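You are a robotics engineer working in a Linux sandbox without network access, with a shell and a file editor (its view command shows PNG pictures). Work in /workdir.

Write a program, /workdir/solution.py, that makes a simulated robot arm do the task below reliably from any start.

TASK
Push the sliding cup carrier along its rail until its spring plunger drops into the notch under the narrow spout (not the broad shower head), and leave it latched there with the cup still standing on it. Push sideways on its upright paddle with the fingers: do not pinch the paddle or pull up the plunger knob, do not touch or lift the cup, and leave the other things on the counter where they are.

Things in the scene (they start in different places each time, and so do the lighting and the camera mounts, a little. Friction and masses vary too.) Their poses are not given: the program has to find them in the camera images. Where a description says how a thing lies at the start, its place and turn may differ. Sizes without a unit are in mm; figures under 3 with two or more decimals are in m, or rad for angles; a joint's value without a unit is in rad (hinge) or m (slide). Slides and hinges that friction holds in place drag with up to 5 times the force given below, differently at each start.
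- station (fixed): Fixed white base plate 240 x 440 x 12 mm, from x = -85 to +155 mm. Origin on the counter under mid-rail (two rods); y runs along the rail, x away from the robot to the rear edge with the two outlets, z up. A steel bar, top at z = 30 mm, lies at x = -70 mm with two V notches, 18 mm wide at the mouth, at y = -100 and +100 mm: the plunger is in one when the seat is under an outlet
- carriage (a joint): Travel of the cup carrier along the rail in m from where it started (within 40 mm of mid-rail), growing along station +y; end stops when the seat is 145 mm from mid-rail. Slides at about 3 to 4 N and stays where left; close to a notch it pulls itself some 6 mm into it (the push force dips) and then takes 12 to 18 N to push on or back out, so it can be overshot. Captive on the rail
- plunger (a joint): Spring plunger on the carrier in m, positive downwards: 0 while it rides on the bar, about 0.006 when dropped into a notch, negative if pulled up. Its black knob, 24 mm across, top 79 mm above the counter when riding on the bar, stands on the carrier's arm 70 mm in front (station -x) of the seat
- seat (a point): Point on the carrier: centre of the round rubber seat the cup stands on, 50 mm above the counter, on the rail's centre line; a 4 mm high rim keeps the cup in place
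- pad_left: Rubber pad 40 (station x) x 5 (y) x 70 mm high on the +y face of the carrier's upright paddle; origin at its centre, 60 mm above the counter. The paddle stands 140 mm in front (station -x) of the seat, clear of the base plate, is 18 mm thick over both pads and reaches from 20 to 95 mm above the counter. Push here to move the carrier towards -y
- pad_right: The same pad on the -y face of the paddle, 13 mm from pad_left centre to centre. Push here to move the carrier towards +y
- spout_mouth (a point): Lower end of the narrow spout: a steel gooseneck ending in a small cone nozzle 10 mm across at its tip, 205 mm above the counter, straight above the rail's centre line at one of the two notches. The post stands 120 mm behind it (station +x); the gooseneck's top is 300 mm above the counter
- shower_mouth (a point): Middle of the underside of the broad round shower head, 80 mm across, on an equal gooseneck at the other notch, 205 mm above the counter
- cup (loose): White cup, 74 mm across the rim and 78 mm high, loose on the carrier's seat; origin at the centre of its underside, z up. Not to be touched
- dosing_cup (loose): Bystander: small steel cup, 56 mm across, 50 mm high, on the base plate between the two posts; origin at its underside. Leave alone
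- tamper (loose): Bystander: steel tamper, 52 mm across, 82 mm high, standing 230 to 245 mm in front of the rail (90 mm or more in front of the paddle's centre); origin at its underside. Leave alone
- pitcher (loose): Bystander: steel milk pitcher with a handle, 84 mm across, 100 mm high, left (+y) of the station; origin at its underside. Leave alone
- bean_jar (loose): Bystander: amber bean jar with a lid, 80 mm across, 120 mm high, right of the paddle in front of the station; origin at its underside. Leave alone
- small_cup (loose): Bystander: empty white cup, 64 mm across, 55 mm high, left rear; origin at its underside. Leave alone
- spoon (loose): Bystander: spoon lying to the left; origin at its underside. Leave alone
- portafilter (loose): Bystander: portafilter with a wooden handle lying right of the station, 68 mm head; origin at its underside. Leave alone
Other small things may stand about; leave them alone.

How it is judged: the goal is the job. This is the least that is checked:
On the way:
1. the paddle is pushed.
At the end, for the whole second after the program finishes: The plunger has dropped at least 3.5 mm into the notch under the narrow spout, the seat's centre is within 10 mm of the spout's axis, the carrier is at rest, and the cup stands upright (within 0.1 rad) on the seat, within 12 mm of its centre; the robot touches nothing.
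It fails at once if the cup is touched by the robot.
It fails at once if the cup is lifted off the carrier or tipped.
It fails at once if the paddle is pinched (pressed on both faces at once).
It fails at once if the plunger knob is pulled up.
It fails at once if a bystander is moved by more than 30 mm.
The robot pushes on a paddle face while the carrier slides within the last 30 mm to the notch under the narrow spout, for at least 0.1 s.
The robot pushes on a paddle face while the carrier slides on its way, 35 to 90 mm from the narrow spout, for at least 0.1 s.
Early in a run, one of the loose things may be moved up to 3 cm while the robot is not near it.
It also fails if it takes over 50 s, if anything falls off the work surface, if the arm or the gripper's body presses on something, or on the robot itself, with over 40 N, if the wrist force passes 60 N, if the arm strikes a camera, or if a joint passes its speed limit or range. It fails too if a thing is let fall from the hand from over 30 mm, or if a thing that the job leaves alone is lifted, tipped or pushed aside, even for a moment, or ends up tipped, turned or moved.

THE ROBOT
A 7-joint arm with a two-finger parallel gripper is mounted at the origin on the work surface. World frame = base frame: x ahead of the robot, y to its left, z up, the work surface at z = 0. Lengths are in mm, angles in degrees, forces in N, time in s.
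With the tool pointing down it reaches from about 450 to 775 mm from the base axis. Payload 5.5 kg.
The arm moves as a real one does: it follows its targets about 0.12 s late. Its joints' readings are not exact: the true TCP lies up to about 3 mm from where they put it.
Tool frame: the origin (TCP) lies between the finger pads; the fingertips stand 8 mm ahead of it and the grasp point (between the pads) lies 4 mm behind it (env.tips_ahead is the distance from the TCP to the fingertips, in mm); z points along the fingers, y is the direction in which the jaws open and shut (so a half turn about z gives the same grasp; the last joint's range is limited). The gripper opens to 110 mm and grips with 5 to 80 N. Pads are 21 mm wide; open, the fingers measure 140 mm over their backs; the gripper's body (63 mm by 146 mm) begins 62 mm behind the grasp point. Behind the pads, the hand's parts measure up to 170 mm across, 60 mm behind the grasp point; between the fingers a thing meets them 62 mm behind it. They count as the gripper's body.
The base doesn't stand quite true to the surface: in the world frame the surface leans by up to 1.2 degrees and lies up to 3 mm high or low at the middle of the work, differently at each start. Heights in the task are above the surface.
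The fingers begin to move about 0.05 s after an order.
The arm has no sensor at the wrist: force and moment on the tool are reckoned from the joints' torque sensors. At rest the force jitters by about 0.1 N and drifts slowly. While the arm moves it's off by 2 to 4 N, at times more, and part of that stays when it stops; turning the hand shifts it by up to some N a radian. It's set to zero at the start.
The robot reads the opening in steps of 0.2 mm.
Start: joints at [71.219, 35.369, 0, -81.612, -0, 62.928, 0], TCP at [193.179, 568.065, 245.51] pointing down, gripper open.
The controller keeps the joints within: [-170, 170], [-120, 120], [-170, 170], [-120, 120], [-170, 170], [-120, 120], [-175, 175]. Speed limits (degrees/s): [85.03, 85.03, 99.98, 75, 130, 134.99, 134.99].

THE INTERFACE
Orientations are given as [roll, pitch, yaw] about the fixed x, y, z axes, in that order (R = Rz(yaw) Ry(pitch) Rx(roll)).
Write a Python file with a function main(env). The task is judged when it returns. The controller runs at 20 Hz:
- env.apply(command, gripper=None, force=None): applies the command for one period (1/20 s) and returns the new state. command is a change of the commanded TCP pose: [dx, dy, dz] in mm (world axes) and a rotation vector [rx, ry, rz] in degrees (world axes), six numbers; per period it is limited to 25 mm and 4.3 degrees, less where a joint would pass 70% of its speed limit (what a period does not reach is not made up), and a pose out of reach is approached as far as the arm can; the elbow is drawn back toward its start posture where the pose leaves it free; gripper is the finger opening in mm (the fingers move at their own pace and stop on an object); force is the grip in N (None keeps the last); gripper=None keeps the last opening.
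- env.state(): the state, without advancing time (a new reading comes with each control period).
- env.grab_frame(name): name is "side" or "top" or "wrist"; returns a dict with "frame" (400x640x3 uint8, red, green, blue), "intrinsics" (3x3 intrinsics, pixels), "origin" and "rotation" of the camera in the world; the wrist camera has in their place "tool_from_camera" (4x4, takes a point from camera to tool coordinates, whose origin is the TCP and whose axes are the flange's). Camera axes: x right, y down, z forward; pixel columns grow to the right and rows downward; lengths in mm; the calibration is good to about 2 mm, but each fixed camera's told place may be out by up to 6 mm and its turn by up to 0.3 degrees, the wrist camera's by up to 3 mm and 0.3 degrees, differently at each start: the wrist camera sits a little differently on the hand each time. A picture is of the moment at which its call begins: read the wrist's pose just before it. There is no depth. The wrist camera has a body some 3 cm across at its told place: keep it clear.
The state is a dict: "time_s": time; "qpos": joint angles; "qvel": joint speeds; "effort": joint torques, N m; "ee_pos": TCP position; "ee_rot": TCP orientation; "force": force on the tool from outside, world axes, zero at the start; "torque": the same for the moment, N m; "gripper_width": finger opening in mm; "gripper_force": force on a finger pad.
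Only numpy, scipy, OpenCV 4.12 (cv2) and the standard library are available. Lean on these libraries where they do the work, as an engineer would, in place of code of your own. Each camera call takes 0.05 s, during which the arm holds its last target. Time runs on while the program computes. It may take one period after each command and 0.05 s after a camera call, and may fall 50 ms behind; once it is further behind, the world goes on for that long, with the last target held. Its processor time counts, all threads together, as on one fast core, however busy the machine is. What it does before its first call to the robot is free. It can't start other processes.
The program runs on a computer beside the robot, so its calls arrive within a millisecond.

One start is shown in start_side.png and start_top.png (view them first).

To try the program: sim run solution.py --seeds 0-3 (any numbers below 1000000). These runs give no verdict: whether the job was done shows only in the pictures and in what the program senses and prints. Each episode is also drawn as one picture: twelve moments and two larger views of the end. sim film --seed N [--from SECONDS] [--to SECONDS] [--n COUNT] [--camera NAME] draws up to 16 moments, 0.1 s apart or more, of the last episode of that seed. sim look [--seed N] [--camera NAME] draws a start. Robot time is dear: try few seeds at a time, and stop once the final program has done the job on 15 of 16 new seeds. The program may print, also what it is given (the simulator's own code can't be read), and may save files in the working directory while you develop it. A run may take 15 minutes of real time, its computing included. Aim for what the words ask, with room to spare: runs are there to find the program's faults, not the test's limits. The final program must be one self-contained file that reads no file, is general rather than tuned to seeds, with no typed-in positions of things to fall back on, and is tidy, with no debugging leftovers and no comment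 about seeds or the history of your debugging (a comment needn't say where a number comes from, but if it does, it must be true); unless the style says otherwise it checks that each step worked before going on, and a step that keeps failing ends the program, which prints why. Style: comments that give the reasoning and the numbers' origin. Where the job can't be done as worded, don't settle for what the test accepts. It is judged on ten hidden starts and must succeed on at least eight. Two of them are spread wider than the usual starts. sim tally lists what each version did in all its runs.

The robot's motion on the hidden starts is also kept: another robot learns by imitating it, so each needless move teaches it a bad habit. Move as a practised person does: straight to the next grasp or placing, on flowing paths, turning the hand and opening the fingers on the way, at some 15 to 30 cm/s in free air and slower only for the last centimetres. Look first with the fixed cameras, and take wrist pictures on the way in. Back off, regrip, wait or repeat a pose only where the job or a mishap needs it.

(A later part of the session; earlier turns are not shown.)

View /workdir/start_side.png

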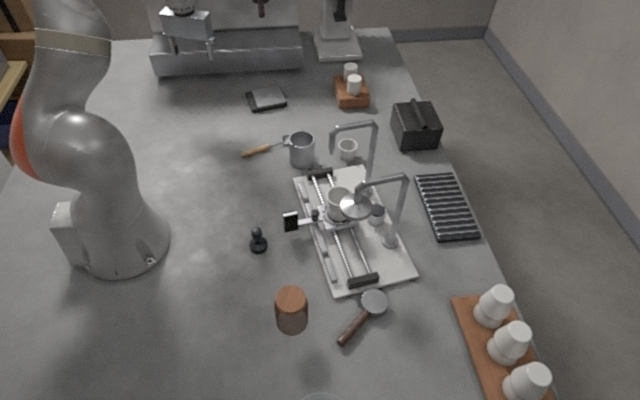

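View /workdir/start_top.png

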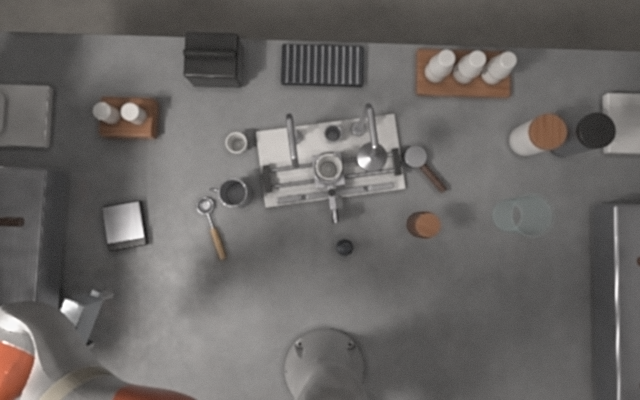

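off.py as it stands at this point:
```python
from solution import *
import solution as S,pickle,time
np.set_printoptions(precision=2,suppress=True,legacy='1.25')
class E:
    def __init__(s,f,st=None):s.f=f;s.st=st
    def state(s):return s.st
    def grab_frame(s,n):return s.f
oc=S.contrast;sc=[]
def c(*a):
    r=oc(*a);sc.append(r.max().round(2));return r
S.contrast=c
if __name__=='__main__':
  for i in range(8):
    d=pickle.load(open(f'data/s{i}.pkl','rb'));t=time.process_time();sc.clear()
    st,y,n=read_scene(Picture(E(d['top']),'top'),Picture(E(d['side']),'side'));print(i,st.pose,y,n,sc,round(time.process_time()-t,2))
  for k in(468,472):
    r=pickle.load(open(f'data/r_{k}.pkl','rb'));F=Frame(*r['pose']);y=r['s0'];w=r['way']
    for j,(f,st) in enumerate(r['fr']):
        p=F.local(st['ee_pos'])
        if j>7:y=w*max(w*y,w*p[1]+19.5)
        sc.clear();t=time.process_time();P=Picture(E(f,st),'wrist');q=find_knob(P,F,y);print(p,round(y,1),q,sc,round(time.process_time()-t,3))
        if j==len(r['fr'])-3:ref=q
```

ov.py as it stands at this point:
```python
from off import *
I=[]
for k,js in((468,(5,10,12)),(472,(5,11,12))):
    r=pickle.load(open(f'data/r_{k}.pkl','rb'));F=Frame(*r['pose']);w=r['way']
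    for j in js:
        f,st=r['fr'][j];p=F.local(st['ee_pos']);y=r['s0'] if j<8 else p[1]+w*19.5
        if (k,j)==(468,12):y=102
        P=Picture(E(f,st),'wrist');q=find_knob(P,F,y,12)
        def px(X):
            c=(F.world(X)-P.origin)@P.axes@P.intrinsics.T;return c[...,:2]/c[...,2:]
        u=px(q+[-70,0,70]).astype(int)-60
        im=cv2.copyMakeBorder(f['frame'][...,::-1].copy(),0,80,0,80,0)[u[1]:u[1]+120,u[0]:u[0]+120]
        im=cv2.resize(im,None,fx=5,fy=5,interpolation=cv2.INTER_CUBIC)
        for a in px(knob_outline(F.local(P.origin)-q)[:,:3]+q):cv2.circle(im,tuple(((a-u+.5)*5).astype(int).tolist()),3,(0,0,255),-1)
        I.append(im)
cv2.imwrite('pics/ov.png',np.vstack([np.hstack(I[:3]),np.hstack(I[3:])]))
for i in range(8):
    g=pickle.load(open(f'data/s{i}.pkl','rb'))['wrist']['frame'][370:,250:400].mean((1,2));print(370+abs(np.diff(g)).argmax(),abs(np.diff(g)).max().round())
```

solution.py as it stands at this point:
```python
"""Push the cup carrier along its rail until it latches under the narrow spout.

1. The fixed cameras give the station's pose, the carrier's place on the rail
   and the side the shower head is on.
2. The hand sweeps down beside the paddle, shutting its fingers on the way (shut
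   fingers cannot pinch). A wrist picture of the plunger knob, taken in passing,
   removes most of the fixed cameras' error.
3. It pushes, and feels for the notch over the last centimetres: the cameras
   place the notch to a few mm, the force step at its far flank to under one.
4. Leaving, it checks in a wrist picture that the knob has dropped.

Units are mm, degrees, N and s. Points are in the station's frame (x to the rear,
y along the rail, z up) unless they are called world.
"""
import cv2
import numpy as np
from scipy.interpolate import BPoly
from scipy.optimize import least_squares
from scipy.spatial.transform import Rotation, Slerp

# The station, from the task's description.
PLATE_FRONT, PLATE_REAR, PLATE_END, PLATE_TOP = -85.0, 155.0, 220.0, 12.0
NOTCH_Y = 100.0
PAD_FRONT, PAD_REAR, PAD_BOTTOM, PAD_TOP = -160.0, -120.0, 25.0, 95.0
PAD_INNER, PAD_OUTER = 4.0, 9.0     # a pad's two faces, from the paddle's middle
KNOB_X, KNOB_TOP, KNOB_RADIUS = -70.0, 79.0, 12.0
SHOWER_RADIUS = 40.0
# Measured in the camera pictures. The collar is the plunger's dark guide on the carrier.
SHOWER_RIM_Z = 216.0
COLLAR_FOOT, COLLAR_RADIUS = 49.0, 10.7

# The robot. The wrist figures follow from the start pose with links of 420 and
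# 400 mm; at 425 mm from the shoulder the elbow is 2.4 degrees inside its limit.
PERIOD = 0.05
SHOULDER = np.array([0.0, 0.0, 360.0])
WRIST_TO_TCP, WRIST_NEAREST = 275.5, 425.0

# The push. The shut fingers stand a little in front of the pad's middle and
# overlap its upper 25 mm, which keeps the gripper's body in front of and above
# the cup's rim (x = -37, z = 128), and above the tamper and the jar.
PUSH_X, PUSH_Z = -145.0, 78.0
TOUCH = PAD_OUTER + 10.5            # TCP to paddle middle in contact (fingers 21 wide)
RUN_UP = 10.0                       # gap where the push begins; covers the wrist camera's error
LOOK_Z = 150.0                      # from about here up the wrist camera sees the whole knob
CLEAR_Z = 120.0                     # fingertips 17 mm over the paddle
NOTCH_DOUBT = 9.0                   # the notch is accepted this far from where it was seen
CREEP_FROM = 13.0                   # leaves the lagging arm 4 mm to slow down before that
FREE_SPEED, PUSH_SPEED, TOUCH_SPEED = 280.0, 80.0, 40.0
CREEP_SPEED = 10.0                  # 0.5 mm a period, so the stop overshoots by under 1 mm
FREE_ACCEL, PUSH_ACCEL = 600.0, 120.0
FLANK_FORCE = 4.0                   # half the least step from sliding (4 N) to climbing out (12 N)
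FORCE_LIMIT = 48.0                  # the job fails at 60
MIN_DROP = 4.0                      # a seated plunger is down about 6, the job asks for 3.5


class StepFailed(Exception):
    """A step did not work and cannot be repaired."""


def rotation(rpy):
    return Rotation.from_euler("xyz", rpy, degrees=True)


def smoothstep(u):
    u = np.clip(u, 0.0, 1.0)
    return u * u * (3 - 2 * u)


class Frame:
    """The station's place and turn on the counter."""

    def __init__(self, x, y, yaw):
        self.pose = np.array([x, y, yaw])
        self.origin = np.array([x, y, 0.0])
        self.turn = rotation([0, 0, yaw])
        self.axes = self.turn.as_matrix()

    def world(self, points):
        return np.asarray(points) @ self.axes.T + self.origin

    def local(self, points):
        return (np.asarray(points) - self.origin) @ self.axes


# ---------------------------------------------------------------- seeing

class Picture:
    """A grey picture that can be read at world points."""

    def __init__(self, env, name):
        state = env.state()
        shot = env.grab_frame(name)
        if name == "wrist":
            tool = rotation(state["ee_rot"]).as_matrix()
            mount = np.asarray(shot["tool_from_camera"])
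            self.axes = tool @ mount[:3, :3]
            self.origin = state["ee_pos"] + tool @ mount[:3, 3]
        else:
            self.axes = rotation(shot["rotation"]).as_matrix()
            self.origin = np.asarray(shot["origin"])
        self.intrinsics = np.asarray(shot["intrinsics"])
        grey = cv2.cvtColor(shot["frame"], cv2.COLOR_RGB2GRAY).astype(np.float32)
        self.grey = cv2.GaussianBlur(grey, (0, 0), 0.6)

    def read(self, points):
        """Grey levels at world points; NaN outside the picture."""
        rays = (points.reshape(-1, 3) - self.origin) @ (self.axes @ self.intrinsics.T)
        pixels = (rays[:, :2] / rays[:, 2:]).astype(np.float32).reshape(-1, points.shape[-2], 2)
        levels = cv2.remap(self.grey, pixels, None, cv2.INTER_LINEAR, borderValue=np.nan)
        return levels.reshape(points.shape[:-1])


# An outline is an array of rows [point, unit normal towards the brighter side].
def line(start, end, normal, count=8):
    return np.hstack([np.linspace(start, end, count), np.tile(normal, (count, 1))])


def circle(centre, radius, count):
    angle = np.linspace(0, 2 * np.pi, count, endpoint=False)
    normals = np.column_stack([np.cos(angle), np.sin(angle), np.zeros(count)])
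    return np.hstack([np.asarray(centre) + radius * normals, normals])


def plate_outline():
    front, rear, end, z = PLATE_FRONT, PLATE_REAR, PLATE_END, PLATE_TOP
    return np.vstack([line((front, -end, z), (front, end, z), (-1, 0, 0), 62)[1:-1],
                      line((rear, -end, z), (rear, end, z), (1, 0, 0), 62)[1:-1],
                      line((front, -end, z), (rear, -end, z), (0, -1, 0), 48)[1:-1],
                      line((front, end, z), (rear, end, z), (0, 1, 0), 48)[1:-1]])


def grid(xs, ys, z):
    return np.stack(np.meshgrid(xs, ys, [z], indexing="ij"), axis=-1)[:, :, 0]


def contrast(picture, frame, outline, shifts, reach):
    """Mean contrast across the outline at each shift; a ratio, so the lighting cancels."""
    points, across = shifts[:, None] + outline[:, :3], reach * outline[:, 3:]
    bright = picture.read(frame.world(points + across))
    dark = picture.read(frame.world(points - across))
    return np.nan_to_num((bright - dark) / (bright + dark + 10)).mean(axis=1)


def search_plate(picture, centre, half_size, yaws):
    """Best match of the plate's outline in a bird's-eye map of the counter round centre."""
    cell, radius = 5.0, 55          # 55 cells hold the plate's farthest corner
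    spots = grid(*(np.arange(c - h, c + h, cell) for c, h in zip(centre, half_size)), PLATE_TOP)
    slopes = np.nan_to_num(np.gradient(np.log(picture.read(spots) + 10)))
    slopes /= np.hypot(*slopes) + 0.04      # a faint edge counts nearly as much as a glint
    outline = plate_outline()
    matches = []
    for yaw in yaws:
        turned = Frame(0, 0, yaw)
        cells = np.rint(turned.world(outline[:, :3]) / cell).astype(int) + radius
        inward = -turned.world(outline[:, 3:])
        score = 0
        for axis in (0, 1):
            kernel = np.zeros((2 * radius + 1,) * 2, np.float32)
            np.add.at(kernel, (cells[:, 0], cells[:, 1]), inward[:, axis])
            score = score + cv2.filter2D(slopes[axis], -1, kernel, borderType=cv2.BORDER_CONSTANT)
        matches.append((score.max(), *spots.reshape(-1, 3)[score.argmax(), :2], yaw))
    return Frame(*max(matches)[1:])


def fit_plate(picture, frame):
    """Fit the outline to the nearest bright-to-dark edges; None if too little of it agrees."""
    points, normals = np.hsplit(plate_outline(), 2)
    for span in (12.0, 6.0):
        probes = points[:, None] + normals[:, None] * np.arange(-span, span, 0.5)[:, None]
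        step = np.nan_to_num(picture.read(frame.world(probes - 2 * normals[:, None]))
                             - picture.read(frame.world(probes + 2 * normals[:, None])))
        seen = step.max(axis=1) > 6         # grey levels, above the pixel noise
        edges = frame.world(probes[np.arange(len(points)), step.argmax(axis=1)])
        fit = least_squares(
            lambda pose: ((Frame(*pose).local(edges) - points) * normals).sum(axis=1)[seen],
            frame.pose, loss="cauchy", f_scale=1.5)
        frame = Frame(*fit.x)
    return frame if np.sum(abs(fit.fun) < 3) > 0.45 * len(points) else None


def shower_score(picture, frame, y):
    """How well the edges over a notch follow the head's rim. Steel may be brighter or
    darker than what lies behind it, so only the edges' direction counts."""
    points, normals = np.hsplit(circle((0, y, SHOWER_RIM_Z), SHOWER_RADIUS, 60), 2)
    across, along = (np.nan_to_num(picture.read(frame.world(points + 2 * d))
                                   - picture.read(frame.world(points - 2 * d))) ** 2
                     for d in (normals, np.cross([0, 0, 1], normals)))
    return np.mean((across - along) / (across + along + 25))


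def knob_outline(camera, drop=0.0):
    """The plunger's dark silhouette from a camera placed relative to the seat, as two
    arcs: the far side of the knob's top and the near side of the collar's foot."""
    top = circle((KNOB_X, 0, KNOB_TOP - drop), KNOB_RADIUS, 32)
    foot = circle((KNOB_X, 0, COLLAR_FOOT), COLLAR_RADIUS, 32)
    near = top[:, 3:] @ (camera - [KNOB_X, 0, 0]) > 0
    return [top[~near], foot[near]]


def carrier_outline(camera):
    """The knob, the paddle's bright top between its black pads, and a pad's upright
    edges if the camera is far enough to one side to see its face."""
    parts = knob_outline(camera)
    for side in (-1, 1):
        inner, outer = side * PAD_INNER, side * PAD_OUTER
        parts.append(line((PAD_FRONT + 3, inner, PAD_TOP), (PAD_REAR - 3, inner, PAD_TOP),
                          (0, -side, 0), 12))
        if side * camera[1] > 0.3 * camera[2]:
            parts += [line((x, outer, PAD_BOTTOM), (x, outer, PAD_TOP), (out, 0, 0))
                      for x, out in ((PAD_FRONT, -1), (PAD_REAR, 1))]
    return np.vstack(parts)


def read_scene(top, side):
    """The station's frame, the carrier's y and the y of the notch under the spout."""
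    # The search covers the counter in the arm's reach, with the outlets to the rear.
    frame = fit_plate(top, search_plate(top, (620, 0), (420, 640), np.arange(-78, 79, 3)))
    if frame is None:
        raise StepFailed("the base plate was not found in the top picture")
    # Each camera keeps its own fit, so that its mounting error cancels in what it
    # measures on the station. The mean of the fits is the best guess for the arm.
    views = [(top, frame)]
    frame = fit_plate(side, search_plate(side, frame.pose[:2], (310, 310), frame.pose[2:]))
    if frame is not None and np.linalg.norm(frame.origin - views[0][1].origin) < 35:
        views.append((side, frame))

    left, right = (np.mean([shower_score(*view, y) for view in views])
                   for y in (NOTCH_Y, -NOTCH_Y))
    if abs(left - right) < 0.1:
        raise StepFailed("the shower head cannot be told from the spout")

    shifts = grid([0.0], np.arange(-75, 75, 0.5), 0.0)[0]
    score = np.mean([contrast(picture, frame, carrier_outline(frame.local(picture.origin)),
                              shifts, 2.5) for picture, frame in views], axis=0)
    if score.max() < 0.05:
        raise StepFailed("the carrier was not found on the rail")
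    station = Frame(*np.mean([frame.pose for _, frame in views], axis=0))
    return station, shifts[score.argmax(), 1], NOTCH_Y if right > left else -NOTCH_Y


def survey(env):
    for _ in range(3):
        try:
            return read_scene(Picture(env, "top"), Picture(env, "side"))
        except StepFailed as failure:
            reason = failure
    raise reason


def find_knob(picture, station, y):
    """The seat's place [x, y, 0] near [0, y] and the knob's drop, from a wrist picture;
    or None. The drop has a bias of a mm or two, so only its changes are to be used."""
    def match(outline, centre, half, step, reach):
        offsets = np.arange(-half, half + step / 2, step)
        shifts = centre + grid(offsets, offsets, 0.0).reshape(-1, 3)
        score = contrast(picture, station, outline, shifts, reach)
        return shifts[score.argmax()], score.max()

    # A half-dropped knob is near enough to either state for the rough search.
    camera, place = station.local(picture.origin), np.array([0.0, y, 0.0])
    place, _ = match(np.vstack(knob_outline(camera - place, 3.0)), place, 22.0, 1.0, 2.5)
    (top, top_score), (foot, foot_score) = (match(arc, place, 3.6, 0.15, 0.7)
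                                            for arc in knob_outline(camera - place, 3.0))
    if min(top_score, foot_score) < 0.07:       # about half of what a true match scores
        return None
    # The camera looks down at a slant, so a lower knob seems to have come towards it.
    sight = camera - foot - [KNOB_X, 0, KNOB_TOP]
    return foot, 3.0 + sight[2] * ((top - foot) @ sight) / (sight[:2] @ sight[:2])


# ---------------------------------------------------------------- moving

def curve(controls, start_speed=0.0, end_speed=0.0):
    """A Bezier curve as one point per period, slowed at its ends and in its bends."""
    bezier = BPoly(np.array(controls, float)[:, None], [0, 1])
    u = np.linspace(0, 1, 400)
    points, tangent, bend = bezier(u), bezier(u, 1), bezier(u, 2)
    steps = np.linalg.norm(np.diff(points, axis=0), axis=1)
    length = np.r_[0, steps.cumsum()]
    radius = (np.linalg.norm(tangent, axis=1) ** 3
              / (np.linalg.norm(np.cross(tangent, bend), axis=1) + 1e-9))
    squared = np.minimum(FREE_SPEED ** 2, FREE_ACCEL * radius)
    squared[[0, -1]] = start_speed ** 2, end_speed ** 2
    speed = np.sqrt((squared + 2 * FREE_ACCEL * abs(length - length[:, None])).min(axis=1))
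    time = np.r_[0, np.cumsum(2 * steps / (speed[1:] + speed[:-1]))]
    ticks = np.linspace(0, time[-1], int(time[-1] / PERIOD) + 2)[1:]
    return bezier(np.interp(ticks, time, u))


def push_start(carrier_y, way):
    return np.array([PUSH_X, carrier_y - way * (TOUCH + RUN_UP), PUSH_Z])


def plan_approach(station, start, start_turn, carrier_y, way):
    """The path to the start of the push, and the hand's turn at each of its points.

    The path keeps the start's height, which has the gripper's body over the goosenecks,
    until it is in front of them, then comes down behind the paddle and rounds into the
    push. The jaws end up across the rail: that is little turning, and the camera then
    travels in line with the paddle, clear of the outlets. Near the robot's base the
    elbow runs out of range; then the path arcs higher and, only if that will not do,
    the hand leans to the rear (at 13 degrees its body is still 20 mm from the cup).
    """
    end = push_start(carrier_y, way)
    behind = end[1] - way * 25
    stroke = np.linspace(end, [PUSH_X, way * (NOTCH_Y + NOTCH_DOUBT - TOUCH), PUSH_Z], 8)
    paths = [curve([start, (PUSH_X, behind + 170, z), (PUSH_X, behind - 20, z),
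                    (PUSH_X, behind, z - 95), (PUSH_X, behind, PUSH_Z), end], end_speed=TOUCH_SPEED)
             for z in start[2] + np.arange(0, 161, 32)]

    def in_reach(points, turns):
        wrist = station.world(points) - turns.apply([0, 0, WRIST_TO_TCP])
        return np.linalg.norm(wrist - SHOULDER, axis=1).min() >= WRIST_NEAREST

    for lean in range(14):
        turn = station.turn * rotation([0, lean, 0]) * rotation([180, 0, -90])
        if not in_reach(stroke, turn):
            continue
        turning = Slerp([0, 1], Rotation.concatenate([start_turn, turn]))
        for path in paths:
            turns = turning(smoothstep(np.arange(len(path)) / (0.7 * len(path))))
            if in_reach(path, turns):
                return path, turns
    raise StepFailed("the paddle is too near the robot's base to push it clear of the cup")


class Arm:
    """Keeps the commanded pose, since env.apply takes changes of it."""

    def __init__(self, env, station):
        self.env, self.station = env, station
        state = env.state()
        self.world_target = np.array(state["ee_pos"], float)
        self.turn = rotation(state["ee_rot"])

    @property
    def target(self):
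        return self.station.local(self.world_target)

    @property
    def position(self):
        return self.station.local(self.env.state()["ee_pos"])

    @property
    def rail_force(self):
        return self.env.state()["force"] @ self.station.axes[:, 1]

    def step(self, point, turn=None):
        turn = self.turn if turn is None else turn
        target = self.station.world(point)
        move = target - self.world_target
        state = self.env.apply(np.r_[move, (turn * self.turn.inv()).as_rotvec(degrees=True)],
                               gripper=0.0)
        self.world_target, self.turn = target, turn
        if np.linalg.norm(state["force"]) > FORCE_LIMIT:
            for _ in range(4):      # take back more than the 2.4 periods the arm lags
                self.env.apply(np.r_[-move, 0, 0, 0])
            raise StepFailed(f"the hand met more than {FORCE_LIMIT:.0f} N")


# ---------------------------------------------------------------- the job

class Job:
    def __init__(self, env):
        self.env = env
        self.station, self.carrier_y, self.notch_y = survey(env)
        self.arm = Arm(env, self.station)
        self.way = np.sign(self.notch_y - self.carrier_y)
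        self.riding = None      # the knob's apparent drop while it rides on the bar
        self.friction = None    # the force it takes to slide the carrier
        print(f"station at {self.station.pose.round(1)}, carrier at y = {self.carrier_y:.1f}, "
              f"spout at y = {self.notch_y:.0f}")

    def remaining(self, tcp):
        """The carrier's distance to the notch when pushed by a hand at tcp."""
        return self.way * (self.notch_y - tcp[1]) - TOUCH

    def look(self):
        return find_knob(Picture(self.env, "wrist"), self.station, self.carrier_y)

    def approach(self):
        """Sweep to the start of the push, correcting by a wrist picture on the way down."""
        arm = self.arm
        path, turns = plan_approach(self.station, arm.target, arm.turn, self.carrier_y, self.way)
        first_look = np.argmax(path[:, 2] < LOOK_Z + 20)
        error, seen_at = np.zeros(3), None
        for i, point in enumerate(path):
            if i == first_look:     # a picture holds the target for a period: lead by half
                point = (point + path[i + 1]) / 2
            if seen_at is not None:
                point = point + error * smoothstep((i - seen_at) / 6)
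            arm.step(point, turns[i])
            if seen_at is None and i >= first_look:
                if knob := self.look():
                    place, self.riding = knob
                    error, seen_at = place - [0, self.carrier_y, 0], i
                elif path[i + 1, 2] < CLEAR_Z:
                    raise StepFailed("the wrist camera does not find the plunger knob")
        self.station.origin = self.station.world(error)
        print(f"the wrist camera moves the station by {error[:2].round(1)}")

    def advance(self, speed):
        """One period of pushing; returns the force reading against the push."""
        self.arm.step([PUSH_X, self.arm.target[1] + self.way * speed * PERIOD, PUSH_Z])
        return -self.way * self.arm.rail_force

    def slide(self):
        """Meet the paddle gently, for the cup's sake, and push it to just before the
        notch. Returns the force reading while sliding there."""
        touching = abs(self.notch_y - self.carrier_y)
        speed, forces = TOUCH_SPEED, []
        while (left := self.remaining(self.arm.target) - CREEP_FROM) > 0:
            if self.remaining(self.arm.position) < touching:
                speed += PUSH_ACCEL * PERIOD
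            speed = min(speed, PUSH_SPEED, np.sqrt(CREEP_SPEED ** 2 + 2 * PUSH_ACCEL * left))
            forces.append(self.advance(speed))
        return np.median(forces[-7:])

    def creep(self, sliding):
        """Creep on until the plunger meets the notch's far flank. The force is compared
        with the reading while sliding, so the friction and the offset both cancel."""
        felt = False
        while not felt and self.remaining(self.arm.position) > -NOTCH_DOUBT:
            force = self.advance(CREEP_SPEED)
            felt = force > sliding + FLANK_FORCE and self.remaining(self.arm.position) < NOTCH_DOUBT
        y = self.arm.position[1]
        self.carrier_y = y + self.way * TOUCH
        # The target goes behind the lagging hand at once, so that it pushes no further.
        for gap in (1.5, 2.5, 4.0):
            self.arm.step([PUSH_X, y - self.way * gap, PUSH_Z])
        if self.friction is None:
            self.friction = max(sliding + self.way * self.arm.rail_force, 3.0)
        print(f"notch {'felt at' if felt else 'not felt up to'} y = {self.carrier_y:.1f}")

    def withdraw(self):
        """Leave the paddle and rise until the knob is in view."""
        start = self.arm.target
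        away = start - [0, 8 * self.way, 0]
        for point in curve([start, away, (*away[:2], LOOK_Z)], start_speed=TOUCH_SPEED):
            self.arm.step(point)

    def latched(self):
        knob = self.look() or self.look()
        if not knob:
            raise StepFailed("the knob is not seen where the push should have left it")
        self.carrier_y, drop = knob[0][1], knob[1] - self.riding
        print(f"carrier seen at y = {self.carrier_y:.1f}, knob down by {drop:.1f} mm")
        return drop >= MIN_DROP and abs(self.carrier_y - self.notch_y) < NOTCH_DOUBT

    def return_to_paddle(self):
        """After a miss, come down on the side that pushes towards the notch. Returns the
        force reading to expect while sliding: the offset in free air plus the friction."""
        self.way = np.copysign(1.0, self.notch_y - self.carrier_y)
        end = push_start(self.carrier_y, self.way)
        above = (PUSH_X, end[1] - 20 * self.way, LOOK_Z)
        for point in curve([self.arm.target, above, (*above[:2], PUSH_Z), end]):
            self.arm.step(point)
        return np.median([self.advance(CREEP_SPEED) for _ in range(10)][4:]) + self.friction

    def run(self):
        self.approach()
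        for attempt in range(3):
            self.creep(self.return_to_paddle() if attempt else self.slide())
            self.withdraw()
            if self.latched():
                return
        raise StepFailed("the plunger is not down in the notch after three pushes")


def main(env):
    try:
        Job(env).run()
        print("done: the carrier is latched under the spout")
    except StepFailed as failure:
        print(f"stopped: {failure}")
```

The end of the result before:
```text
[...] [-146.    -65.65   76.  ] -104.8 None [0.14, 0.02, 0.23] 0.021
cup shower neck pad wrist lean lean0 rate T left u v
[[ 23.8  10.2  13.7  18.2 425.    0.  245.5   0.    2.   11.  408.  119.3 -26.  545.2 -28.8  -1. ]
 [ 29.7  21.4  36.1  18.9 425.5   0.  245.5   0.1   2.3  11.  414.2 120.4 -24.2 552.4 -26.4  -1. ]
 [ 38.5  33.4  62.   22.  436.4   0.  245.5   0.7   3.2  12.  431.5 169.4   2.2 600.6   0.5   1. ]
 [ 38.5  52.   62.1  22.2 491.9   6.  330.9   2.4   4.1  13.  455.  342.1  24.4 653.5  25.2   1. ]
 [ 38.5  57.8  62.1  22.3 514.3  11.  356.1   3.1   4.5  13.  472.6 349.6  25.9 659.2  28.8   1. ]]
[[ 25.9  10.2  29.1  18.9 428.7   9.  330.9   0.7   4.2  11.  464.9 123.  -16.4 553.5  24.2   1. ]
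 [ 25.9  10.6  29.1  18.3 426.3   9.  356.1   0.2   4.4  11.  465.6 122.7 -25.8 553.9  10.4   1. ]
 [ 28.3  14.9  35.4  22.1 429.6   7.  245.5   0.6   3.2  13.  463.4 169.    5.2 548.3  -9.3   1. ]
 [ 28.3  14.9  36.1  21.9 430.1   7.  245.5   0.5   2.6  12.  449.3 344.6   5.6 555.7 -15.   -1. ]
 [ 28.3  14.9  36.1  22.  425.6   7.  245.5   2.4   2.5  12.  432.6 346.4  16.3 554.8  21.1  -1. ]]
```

```bash
cd /workdir; python3 - <<'E'
s=open('solution.py').read()
s=s.replace("behind = end[1] - way * 25","behind = end[1] - way * 18")
s=s.replace("(PUSH_X, behind + 170, z), (PUSH_X, behind - 20, z),","(PUSH_X, end[1] + 130, z), (PUSH_X, end[1] - 45, z),")
s=s.replace("# about half of what a true match scores","# a true match scores about 0.2")
open('solution.py','w').write(s)
E
sed -i 's/i==look-1/i==look-2/' clr.py; python3 clr.py
cat > wrap.txt <<'E'

_main=main
def main(env):
    import pickle
    class L:
        log=[];fr=[]
        def state(s):return env.state()
        def apply(s,c,**k):
            st=env.apply(c,**k);s.log.append((st,c));return st
        def grab_frame(s,n):
            st=env.state();f=env.grab_frame(n);s.fr.append((n,f,st));return f
    l=L();_main(l)
    k=int(l.fr[0][1]['origin'][0]*1000);print('log',k)
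    pickle.dump((l.log,l.fr),open(f'data/l_{k}.pkl','wb'))
E
cat solution.py wrap.txt > logged.py; sim run logged.py --seeds 3-8
```

```text
cup shower neck pad wrist lean lean0 rate T left u v
[[ 23.8   8.4  11.6  15.5 425.    0.  245.5   0.    2.1  11.  402.9 125.  -26.  545.2 -28.8  -1. ]
 [ 29.7  22.2  36.1  16.4 425.8   0.  245.5   0.1   2.4  11.  411.5 127.6 -24.2 552.4 -26.4  -1. ]
 [ 38.5  35.8  62.   18.  436.3   0.  245.5   0.7   3.2  12.  431.3 177.    2.2 600.6   0.5   1. ]
 [ 38.5  56.8  62.1  19.5 492.    6.  330.9   2.4   4.1  12.  457.  304.2  24.4 653.5  25.2   1. ]
 [ 38.5  60.9  62.1  19.6 516.7  11.  356.1   2.9   4.5  13.  475.8 308.3  25.9 659.2  28.8   1. ]]
[[ 24.8   8.4  25.8  15.9 425.7  10.  356.1   0.3   4.4  11.  465.7 129.  -25.8 553.9  10.4   1. ]
 [ 25.9  10.2  29.1  16.4 428.7   9.  330.9   0.7   4.2  11.  460.4 129.8 -16.4 553.5  24.2   1. ]
 [ 28.3  14.9  36.1  19.5 429.7   7.  245.5   0.6   3.1  12.  462.9 178.3   5.2 548.3  -9.3   1. ]
 [ 28.3  15.   36.1  17.9 430.1   7.  245.5   0.5   2.7  12.  454.7 303.7   5.6 555.7 -15.   -1. ]
 [ 28.3  15.1  36.1  17.9 428.    7.  245.5   2.3   2.7  12.  431.3 306.3  16.3 554.8  21.1  -1. ]]
seed 3: ran (9.46 s, 0.31 s of it while the program computed)
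  peaks (forces smoothed over 0.04 s; joint_speed as a share of its limit): {'wrist_N': 15.95, 'joint_speed': 0.41}
  printed:
    station at [ 599.6 -159.9  -16. ], carrier at y = -11.0, spout at y = -100
    the wrist camera moves the station by [0.4 4.6]
    notch felt at y = -103.2
    carrier seen at y = -103.3, knob down by 6.6 mm
    done: the carrier is latched under the spout
    log 449547
seed 4: ran (8.35 s, 0.25 s of it while the program computed)
  peaks (forces smoothed over 0.04 s; joint_speed as a share of its limit): {'wrist_N': 11.34, 'joint_speed': 0.35}
  printed:
    station at [580.4 -34.8 -20.3], carrier at y = -8.5, spout at y = -100
    the wrist camera moves the station by [8.6 0.3]
    notch felt at y = -97.4
    carrier seen at y = -99.3, knob down by 6.0 mm
    done: the carrier is latched under the spout
    log 467304
seed 5: ran (8.93 s, 0.28 s of it while the program computed)
  peaks (forces smoothed over 0.04 s; joint_speed as a share of its limit): {'wrist_N': 15.18, 'joint_speed': 0.38}
  printed:
    station at [629.4 -17.6  -5.4], carrier at y = -11.5, spout at y = 100
    the wrist camera moves the station by [6.7 2.3]
    notch felt at y = 96.5
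    carrier seen at y = 95.7, knob down by 17.8 mm
    done: the carrier is latched under the spout
    log 461362
seed 6: ran (8.91 s, 0.21 s of it while the program computed)
  peaks (forces smoothed over 0.04 s; joint_speed as a share of its limit): {'wrist_N': 14.55, 'joint_speed': 0.37}
  printed:
    station at [560.6  48.8 -12.6], carrier at y = 12.0, spout at y = 100
    the wrist camera moves the station by [ 5.9 -4.1]
    notch felt at y = 104.6
    carrier seen at y = 98.3, knob down by 20.2 mm
    done: the carrier is latched under the spout
    log 506476
seed 7: ran (13.83 s, 0.23 s of it while the program computed)
  peaks (forces smoothed over 0.04 s; joint_speed as a share of its limit): {'wrist_N': 16.44, 'joint_speed': 0.34}
  printed:
    station at [605.2  -8.8 -17.3], carrier at y = 27.0, spout at y = -100
    the wrist camera moves the station by [ 7.2 -4.4]
    notch felt at y = -95.7
    carrier seen at y = -97.4, knob down by -1.4 mm
    notch felt at y = -95.8
    carrier seen at y = -97.5, knob down by -1.1 mm
    notch felt at y = -95.8
    carrier seen at y = -97.3, knob down by -1.4 mm
    stopped: the plunger is not down in the notch after three pushes
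    log 435719
seed 8: ran (9.86 s, 0.21 s of it while the program computed)
  peaks (forces smoothed over 0.04 s; joint_speed as a share of its limit): {'wrist_N': 12.65, 'joint_speed': 0.4}
  printed:
    station at [641.9 -31.    2.4], carrier at y = -7.0, spout at y = 100
    the wrist camera moves the station by [7.9 0.3]
    notch felt at y = 106.2
    carrier seen at y = 101.9, knob down by 14.0 mm
    done: the carrier is latched under the spout
    log 491888
seed 3 drawn, picture: /workdir/pics/film_16_3.png
seed 4 drawn, picture: /workdir/pics/film_16_4.png
seed 5 drawn, picture: /workdir/pics/film_16_5.png
seed 6 drawn, picture: /workdir/pics/film_16_6.png
seed 7 drawn, picture: /workdir/pics/film_16_7.png
seed 8 drawn, picture: /workdir/pics/film_16_8.png
6 run
```

```bash
cd /workdir; cat > ov.py <<'E'
from off import *
import sys,glob
def load(k):
    log,fr=pickle.load(open(f'data/l_{k}.pkl','rb'))
    P=[Picture(E(f,st),n) for n,f,st in fr];F,y,n=read_scene(P[0],P[1]);return log,fr,P,F,y,n
if __name__=='__main__':
  I=[]
  for k in sys.argv[1:]:
    log,fr,Ps,F,y,n=load(k);col=[]
    for j,yy in((2,y),(len(fr)-1,n)):
        P=Ps[j];f=fr[j][1];sc.clear();r=find_knob(P,F,yy);print(k,F.local(fr[j][2]['ee_pos']),r,sc[-3:]);q,d=r[:2] if r else (np.array([0,yy,0]),0)
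        def px(X):
            c=(F.world(X)-P.origin)@P.axes@P.intrinsics.T;return c[...,:2]/c[...,2:]
        u=px(q+[-70,0,65]).astype(int)-45
        im=f['frame'][u[1]:u[1]+90,u[0]:u[0]+90,::-1]
        im=cv2.resize(im,(360,360),interpolation=cv2.INTER_CUBIC)
        for a in px(np.vstack(knob_outline(F.local(P.origin)-q,d))[:,:3]+q):cv2.circle(im,tuple(((a-u+.5)*4).astype(int).tolist()),2,(0,0,255),-1)
        col.append(im)
    I.append(np.vstack(col))
    w=np.sign(n);Y=np.array([F.local(s['ee_pos']) for s,c in log]);f=np.array([-w*s['force']@F.axes[:,1] for s,c in log])
    m=np.where((Y[:,2]<79)&(w*Y[:,1]>50))[0][:62];print(' '.join(f'{w*Y[i,1]+19.5:.1f}:{f[i]:.1f}' for i in m))
  while len(I)%6:I.append(I[0]*0)
  cv2.imwrite('pics/ov.png',np.vstack([np.hstack(I[i:i+6]) for i in range(0,len(I),6)]))
E
python3 ov.py 449547 467304 461362 506476 435719 491888
```

View /workdir/pics/ov.png

```text
449547 [-158.08   50.08  181.6 ] (array([ 0.45, -6.35,  0.  ]), 2.261973822882123) [0.39, 0.32, 0.28]
449547 [-144.37  -67.1   145.8 ] (array([  0.15, -98.65,   0.  ]), 8.87208773663972) [0.26, 0.22, 0.25]
70.9:8.5 73.5:8.5 75.7:7.6 77.7:6.7 79.3:7.1 80.6:6.9 81.5:7.4 82.2:7.4 82.8:7.3 83.3:7.7 83.8:7.6 84.3:7.9 84.8:7.0 85.3:7.6 85.8:7.3 86.3:7.4 86.8:7.2 87.4:7.3 87.9:8.2 88.4:7.6 88.8:7.3 89.4:6.6 89.9:7.3 90.4:7.3 90.9:6.2 91.5:5.1 92.0:4.2 92.6:4.1 93.1:3.2 93.6:2.8 94.2:2.8 94.7:2.7 95.1:2.6 95.6:2.5 96.2:2.5 96.6:2.0 97.1:1.7 97.6:1.2 98.1:4.8 98.3:10.6 98.6:15.0 98.7:15.9 98.2:1.0 97.4:-1.1 96.1:-1.5 94.7:-1.6
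467304 [-158.74   49.63  183.83] (array([ 8.65, -8.15,  0.  ]), 1.3040916909049973) [0.3, 0.24, 0.22]
467304 [-136.18  -65.48  145.79] (array([  9.05, -98.9 ,   0.  ]), 7.3037714314328905) [0.22, 0.23, 0.21]
70.5:8.3 73.6:8.5 76.3:7.1 78.8:7.7 80.9:8.6 82.8:8.2 84.3:8.2 85.4:6.5 86.4:6.1 87.0:8.5 87.5:8.6 88.1:6.4 88.6:7.8 89.0:6.3 89.6:7.0 90.1:5.7 90.7:4.6 91.2:3.7 91.8:3.6 92.3:2.6 92.8:2.9 93.3:2.9 93.8:3.2 94.3:3.1 94.8:3.0 95.3:2.5 95.8:3.1 96.3:3.5 96.7:6.9 97.0:12.9 97.2:14.3 96.7:1.6 95.8:0.6 94.6:-0.9 93.2:-1.0
461362 [-154.31  -28.26  179.76] (array([ 6.7 , -9.15,  0.  ]), 2.5130668996602745) [0.21, 0.21, 0.13]
461362 [-138.13   67.47  145.82] (array([10.6, 98.1,  0. ]), 20.886081662483416) [0.14, 0.19, 0.15]
69.7:9.3 73.1:9.2 76.2:8.2 79.0:8.7 81.5:10.3 83.6:9.4 85.4:9.2 86.9:7.5 88.2:6.6 89.0:7.5 89.7:6.9 90.2:8.7 90.7:7.8 91.2:6.3 91.8:5.1 92.3:3.9 92.9:3.5 93.4:2.8 93.9:2.8 94.5:2.9 95.0:2.7 95.5:2.8 96.0:2.8 96.5:1.7 96.9:2.0 97.4:1.8 97.9:2.6 98.4:5.7 98.7:11.3 98.9:16.3 98.9:17.2 98.5:3.7 97.7:1.1 96.4:0.7 95.0:0.4
506476 [-154.79   -6.09  182.2 ] (array([5.9, 7.9, 0. ]), 0.07346107517242118) [0.22, 0.28, 0.17]
506476 [-138.96   69.1   145.81] (array([ 9.3, 94.3,  0. ]), 20.015342157353) [0.2, 0.29, 0.15]
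72.2:9.1 74.7:8.6 76.9:8.2 78.8:8.3 80.3:7.8 81.5:6.8 82.4:6.8 83.0:7.1 83.6:7.6 84.1:7.4 84.6:7.1 85.1:8.1 85.6:7.3 86.1:8.3 86.6:7.3 87.1:8.1 87.6:6.5 88.1:7.6 88.6:6.9 89.2:5.5 89.7:7.4 90.2:6.7 90.7:7.0 91.2:3.7 91.7:6.7 92.2:6.0 92.7:5.2 93.2:4.6 93.8:3.7 94.3:2.3 94.9:1.6 95.4:1.1 95.9:1.0 96.4:0.6 96.9:0.9 97.4:0.8 97.9:1.4 98.4:2.4 98.9:1.8 99.4:2.2 99.9:2.3 100.2:8.4 100.5:13.5 100.5:14.3 100.2:0.3 99.3:-0.6 98.0:-0.2 96.6:-0.7
435719 [-158.76   84.12  184.2 ] (array([ 7.2, 22.6,  0. ]), 8.85442515159443) [0.43, 0.31, 0.34]
435719 [-137.62  -68.67  145.8 ] (array([   4.35, -101.85,    0.  ]), 7.716822356343179) [0.22, 0.18, 0.23]
72.2:8.5 75.6:7.9 78.6:8.4 81.3:8.5 83.8:8.5 85.9:7.1 87.7:6.1 89.2:7.1 90.3:5.8 91.1:6.7 91.7:6.9 92.3:6.8 92.9:5.4 93.4:4.2 94.0:3.4 94.5:2.0 95.1:2.9 95.6:3.2 96.0:3.3 96.5:2.8 97.0:2.5 97.5:2.3 98.0:2.7 98.5:3.0 99.0:3.5 99.5:4.2 99.9:9.7 100.1:14.9 100.3:15.9 99.8:2.1 98.9:-0.2 97.7:-0.1 96.2:-0.0 90.1:-0.8 91.3:0.0 92.1:-0.4 92.7:-0.5 93.2:-0.8 93.7:-0.9 94.2:-1.0 94.7:-0.6 95.2:-0.7 95.7:-0.9 96.2:-1.1 96.7:-0.9 97.2:-1.1 97.8:-1.0 98.3:-0.7 98.7:-0.5 99.2:0.1 99.7:1.0 100.0:9.7 100.2:14.7 100.3:16.7 99.8:3.1 99.0:-0.3 97.7:0.0 96.3:-0.5 90.2:-0.2 91.4:-0.7 92.2:-0.6 92.8:0.5
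491888 [-152.38  -22.11  179.57] (array([ 7.95, -6.7 ,  0.  ]), 7.7118899005314345) [0.27, 0.28, 0.17]
491888 [-136.87   75.1   145.81] (array([  9.6, 102.3,   0. ]), 20.867856023881327) [0.19, 0.28, 0.19]
71.3:9.5 74.4:9.4 77.2:8.8 79.6:7.6 81.7:6.9 83.5:6.7 84.9:6.8 86.0:7.1 86.9:7.6 87.5:8.5 88.0:8.3 88.5:8.3 89.1:8.5 89.6:8.2 90.1:9.1 90.6:9.4 91.1:9.4 91.6:9.7 92.1:9.7 92.6:9.5 93.1:8.2 93.6:8.5 94.1:8.6 94.6:7.7 95.1:8.0 95.6:7.3 96.1:8.1 96.6:8.6 97.1:6.0 97.7:7.6 98.1:8.7 98.6:7.2 99.2:6.1 99.7:4.9 100.3:3.8 100.8:2.7 101.4:2.1 101.9:2.3 102.4:2.6 102.9:2.7 103.4:2.5 103.9:3.5 104.4:4.1 104.9:3.6 105.4:3.5 105.9:3.2 106.3:7.3 106.5:11.9 106.6:14.0 106.2:-0.1 105.3:0.1 104.1:-0.1 102.7:0.2
```

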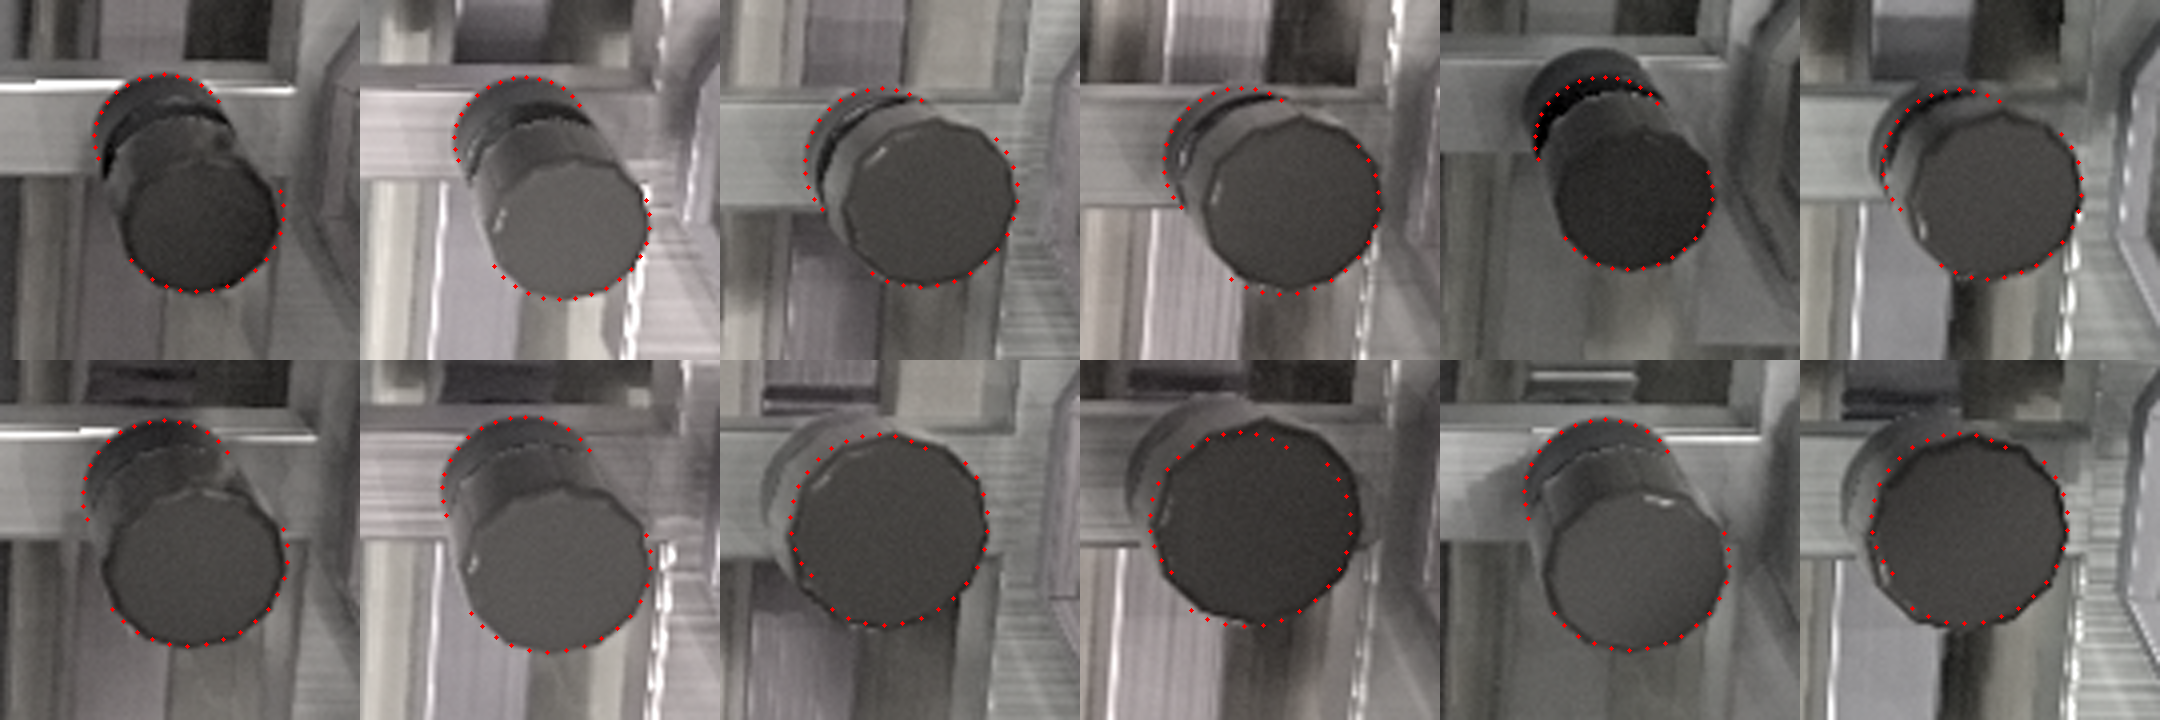

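```bash
cd /workdir; cat > ed2.py <<'E'
s=open('solution.py').read()
def rep(a,b):
    global s
    assert s.count(a)==1,a
    s=s.replace(a,b)
def between(a,b,new):
    global s
    i=s.index(a);j=s.index(b,i);s=s[:i]+new+s[j:]
rep("4. Leaving, it checks in a wrist picture that the knob has dropped.","4. Leaving, it checks in a wrist picture that what it felt was the spout's notch.")
rep("SHOWER_RADIUS = 40.0\n","SHOWER_RADIUS = 40.0\nDROP, PULL_IN = 6.0, 6.0            # how deep the plunger drops, and from how far it is drawn in\n")
between("NOTCH_DOUBT =","FREE_SPEED,","NOTCH_DOUBT = 14.0                  # felt for this far either way; trials showed errors up to 6\n")
between("FLANK_FORCE =","FORCE_LIMIT","""# In trials the force dipped some 5 N as the plunger sank, then rose 12 N within a mm at
# the far flank, to 7 N or more over the sliding force. About half of each step will do.
FLANK_OVER_DIP, FLANK_OVER_SLIDING = 7.0, 3.5
""")
between("MIN_DROP","\n\nclass StepFailed","")
between("def knob_outline","def carrier_outline",'''def knob_top(drop=0.0):
    return circle((KNOB_X, 0, KNOB_TOP - drop), KNOB_RADIUS, 32)


def plunger_outline(camera, drop=0.0):
    """The plunger's dark silhouette from a camera placed relative to the seat: the far
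    side of the knob's top and the near side of the collar's foot."""
    foot = circle((KNOB_X, 0, COLLAR_FOOT), COLLAR_RADIUS, 32)
    near = foot[:, 3:] @ (camera - [KNOB_X, 0, 0]) > 0
    return np.vstack([knob_top(drop)[~near], foot[near]])


''')
rep("parts = knob_outline(camera)","parts = [plunger_outline(camera)]")
between("def find_knob","# ---------------------------------------------------------------- moving",'''def find_seat(picture, station, y, drop):
    """The seat's place [x, y, 0] as the knob shows it in a wrist picture, or None. The
    search goes 22 mm round [0, y], well past the fixed cameras' error. The collar is
    too shiny to measure by, so the fine search uses the knob's matt top alone."""
    place = np.array([0.0, y, 0.0])
    top = knob_top(drop)
    whole = np.vstack([top, plunger_outline(station.local(picture.origin) - place, drop)])
    for outline, half, step, reach in ((whole, 22.0, 1.0, 2.0), (top, 3.0, 0.25, 0.8)):
        offsets = np.arange(-half, half + step / 2, step)
        shifts = place + grid(offsets, offsets, 0.0).reshape(-1, 3)
        score = contrast(picture, station, outline, shifts, reach)
        if score.max() < 0.08:      # a true match scores about 0.2
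            return None
        place = shifts[score.argmax()]
    return place


''')
rep("        self.riding = None      # the knob's apparent drop while it rides on the bar\n","")
rep('''def look(self):
        return find_knob(Picture(self.env, "wrist"), self.station, self.carrier_y)''','''def look(self, drop=0.0):
        return find_seat(Picture(self.env, "wrist"), self.station, self.carrier_y, drop)''')
rep('''                if knob := self.look():
                    place, self.riding = knob
''','''                if (place := self.look()) is not None:
''')
rep("- CREEP_FROM)","- NOTCH_DOUBT)")
between("    def creep","        y = self.arm.position[1]",'''    def creep(self, sliding):
        """Creep on until the dropped plunger meets the notch's far flank; returns whether
        it did. Only changes of force are used, so the friction and the offset cancel."""
        felt, forces = False, []
        while not felt and self.remaining(self.arm.position) > -NOTCH_DOUBT:
            forces.append(self.advance(CREEP_SPEED))
            dip = min(forces[-12:])     # 12 periods span the 6 mm of the pull-in
            felt = forces[-1] > max(dip + FLANK_OVER_DIP, sliding + FLANK_OVER_SLIDING)
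''')
rep('''y = {self.carrier_y:.1f}")

    def withdraw''','''y = {self.carrier_y:.1f}")
        return felt

    def withdraw''')
between("    def latched","    def return_to",'''    def latched(self, felt):
        """The notch was felt, and the carrier, now let go, is seen to stand at it."""
        for _ in range(3):
            if (place := self.look(DROP if felt else 0.0)) is not None:
                self.carrier_y = place[1]
                print(f"carrier seen at y = {self.carrier_y:.1f}")
                return felt and abs(self.carrier_y - self.notch_y) < PULL_IN
        raise StepFailed("the knob is not seen where the push should have left it")

''')
rep("            self.creep(self.ret","            felt = self.creep(self.ret")
rep("self.latched():","self.latched(felt):")
open('solution.py','w').write(s)
E
python3 ed2.py
sed -i 's/r=find_knob(P,F,yy)/d=6*(j>2);r=find_seat(P,F,yy,d)/; s/q,d=r\[:2\] if r else (np.array(\[0,yy,0\]),0)/q=r/; s/np.vstack(knob_outline(F.local(P.origin)-q,d))/knob_top(d)/; s/sc\[-3:\]/sc/' ov.py
python3 ov.py 449547 467304 461362 506476 435719 491888 | grep '\['
# recovery test: ignore the flank on the first push so that the carrier overshoots
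cat solution.py wrap.txt > logged.py
sed 's/self.return_to_paddle() if attempt else self.slide()/self.return_to_paddle() if attempt else self.slide()/; s/felt = forces\[-1\] > max/felt = self.friction is not None and forces[-1] > max/' logged.py > fault.py; sim run fault.py --seeds 1-2
```

View /workdir/pics/ov.png

```text
449547 [-158.08   50.08  181.6 ] [-0.75 -5.25  0.  ] [0.33, 0.23]
449547 [-144.37  -67.1   145.8 ] [ -0.5 -97.5   0. ] [0.22, 0.17]
467304 [-158.74   49.63  183.83] [ 8.25 -7.25  0.  ] [0.23, 0.19]
467304 [-136.18  -65.48  145.79] [  9.   -98.25   0.  ] [0.22, 0.19]
461362 [-154.31  -28.26  179.76] [ 6. -9.  0.] [0.21, 0.17]
461362 [-138.13   67.47  145.82] [  6.5 100.5   0. ] [0.18, 0.2]
506476 [-154.79   -6.09  182.2 ] [6.5  8.25 0.  ] [0.23, 0.26]
506476 [-138.96   69.1   145.81] [ 6.5 98.5  0. ] [0.26, 0.31]
435719 [-158.76   84.12  184.2 ] [ 4.5 27.5  0. ] [0.33, 0.25]
435719 [-137.62  -68.67  145.8 ] [   3.75 -101.25    0.  ] [0.18, 0.16]
491888 [-152.38  -22.11  179.57] [ 5.5 -5.   0. ] [0.24, 0.22]
491888 [-136.87   75.1   145.81] [  5.5  104.75   0.  ] [0.23, 0.27]
seed 1: ran (14.59 s, 0.24 s of it while the program computed)
  peaks (forces smoothed over 0.04 s; joint_speed as a share of its limit): {'wrist_N': 21.58, 'joint_speed': 0.57}
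  printed:
    station at [540.  179.   38.8], carrier at y = -8.0, spout at y = -100
    the wrist camera moves the station by [ 4.2 -4.8]
    notch not felt up to y = -114.2
    carrier seen at y = -116.7
    notch felt at y = -100.5
    carrier seen at y = -102.5
    done: the carrier is latched under the spout
    log 472438
seed 2: ran (14.28 s, 0.23 s of it while the program computed)
  peaks (forces smoothed over 0.04 s; joint_speed as a share of its limit): {'wrist_N': 20.89, 'joint_speed': 0.39}
  printed:
    station at [ 568.3 -111.2  -32.5], carrier at y = 16.5, spout at y = 100
    the wrist camera moves the station by [ 0.  -6.5]
    notch not felt up to y = 114.0
    carrier seen at y = 111.8
    notch felt at y = 102.0
    carrier seen at y = 99.2
    done: the carrier is latched under the spout
    log 457779
seed 1 drawn, picture: /workdir/pics/film_18_1.png
seed 2 drawn, picture: /workdir/pics/film_18_2.png
2 run
```

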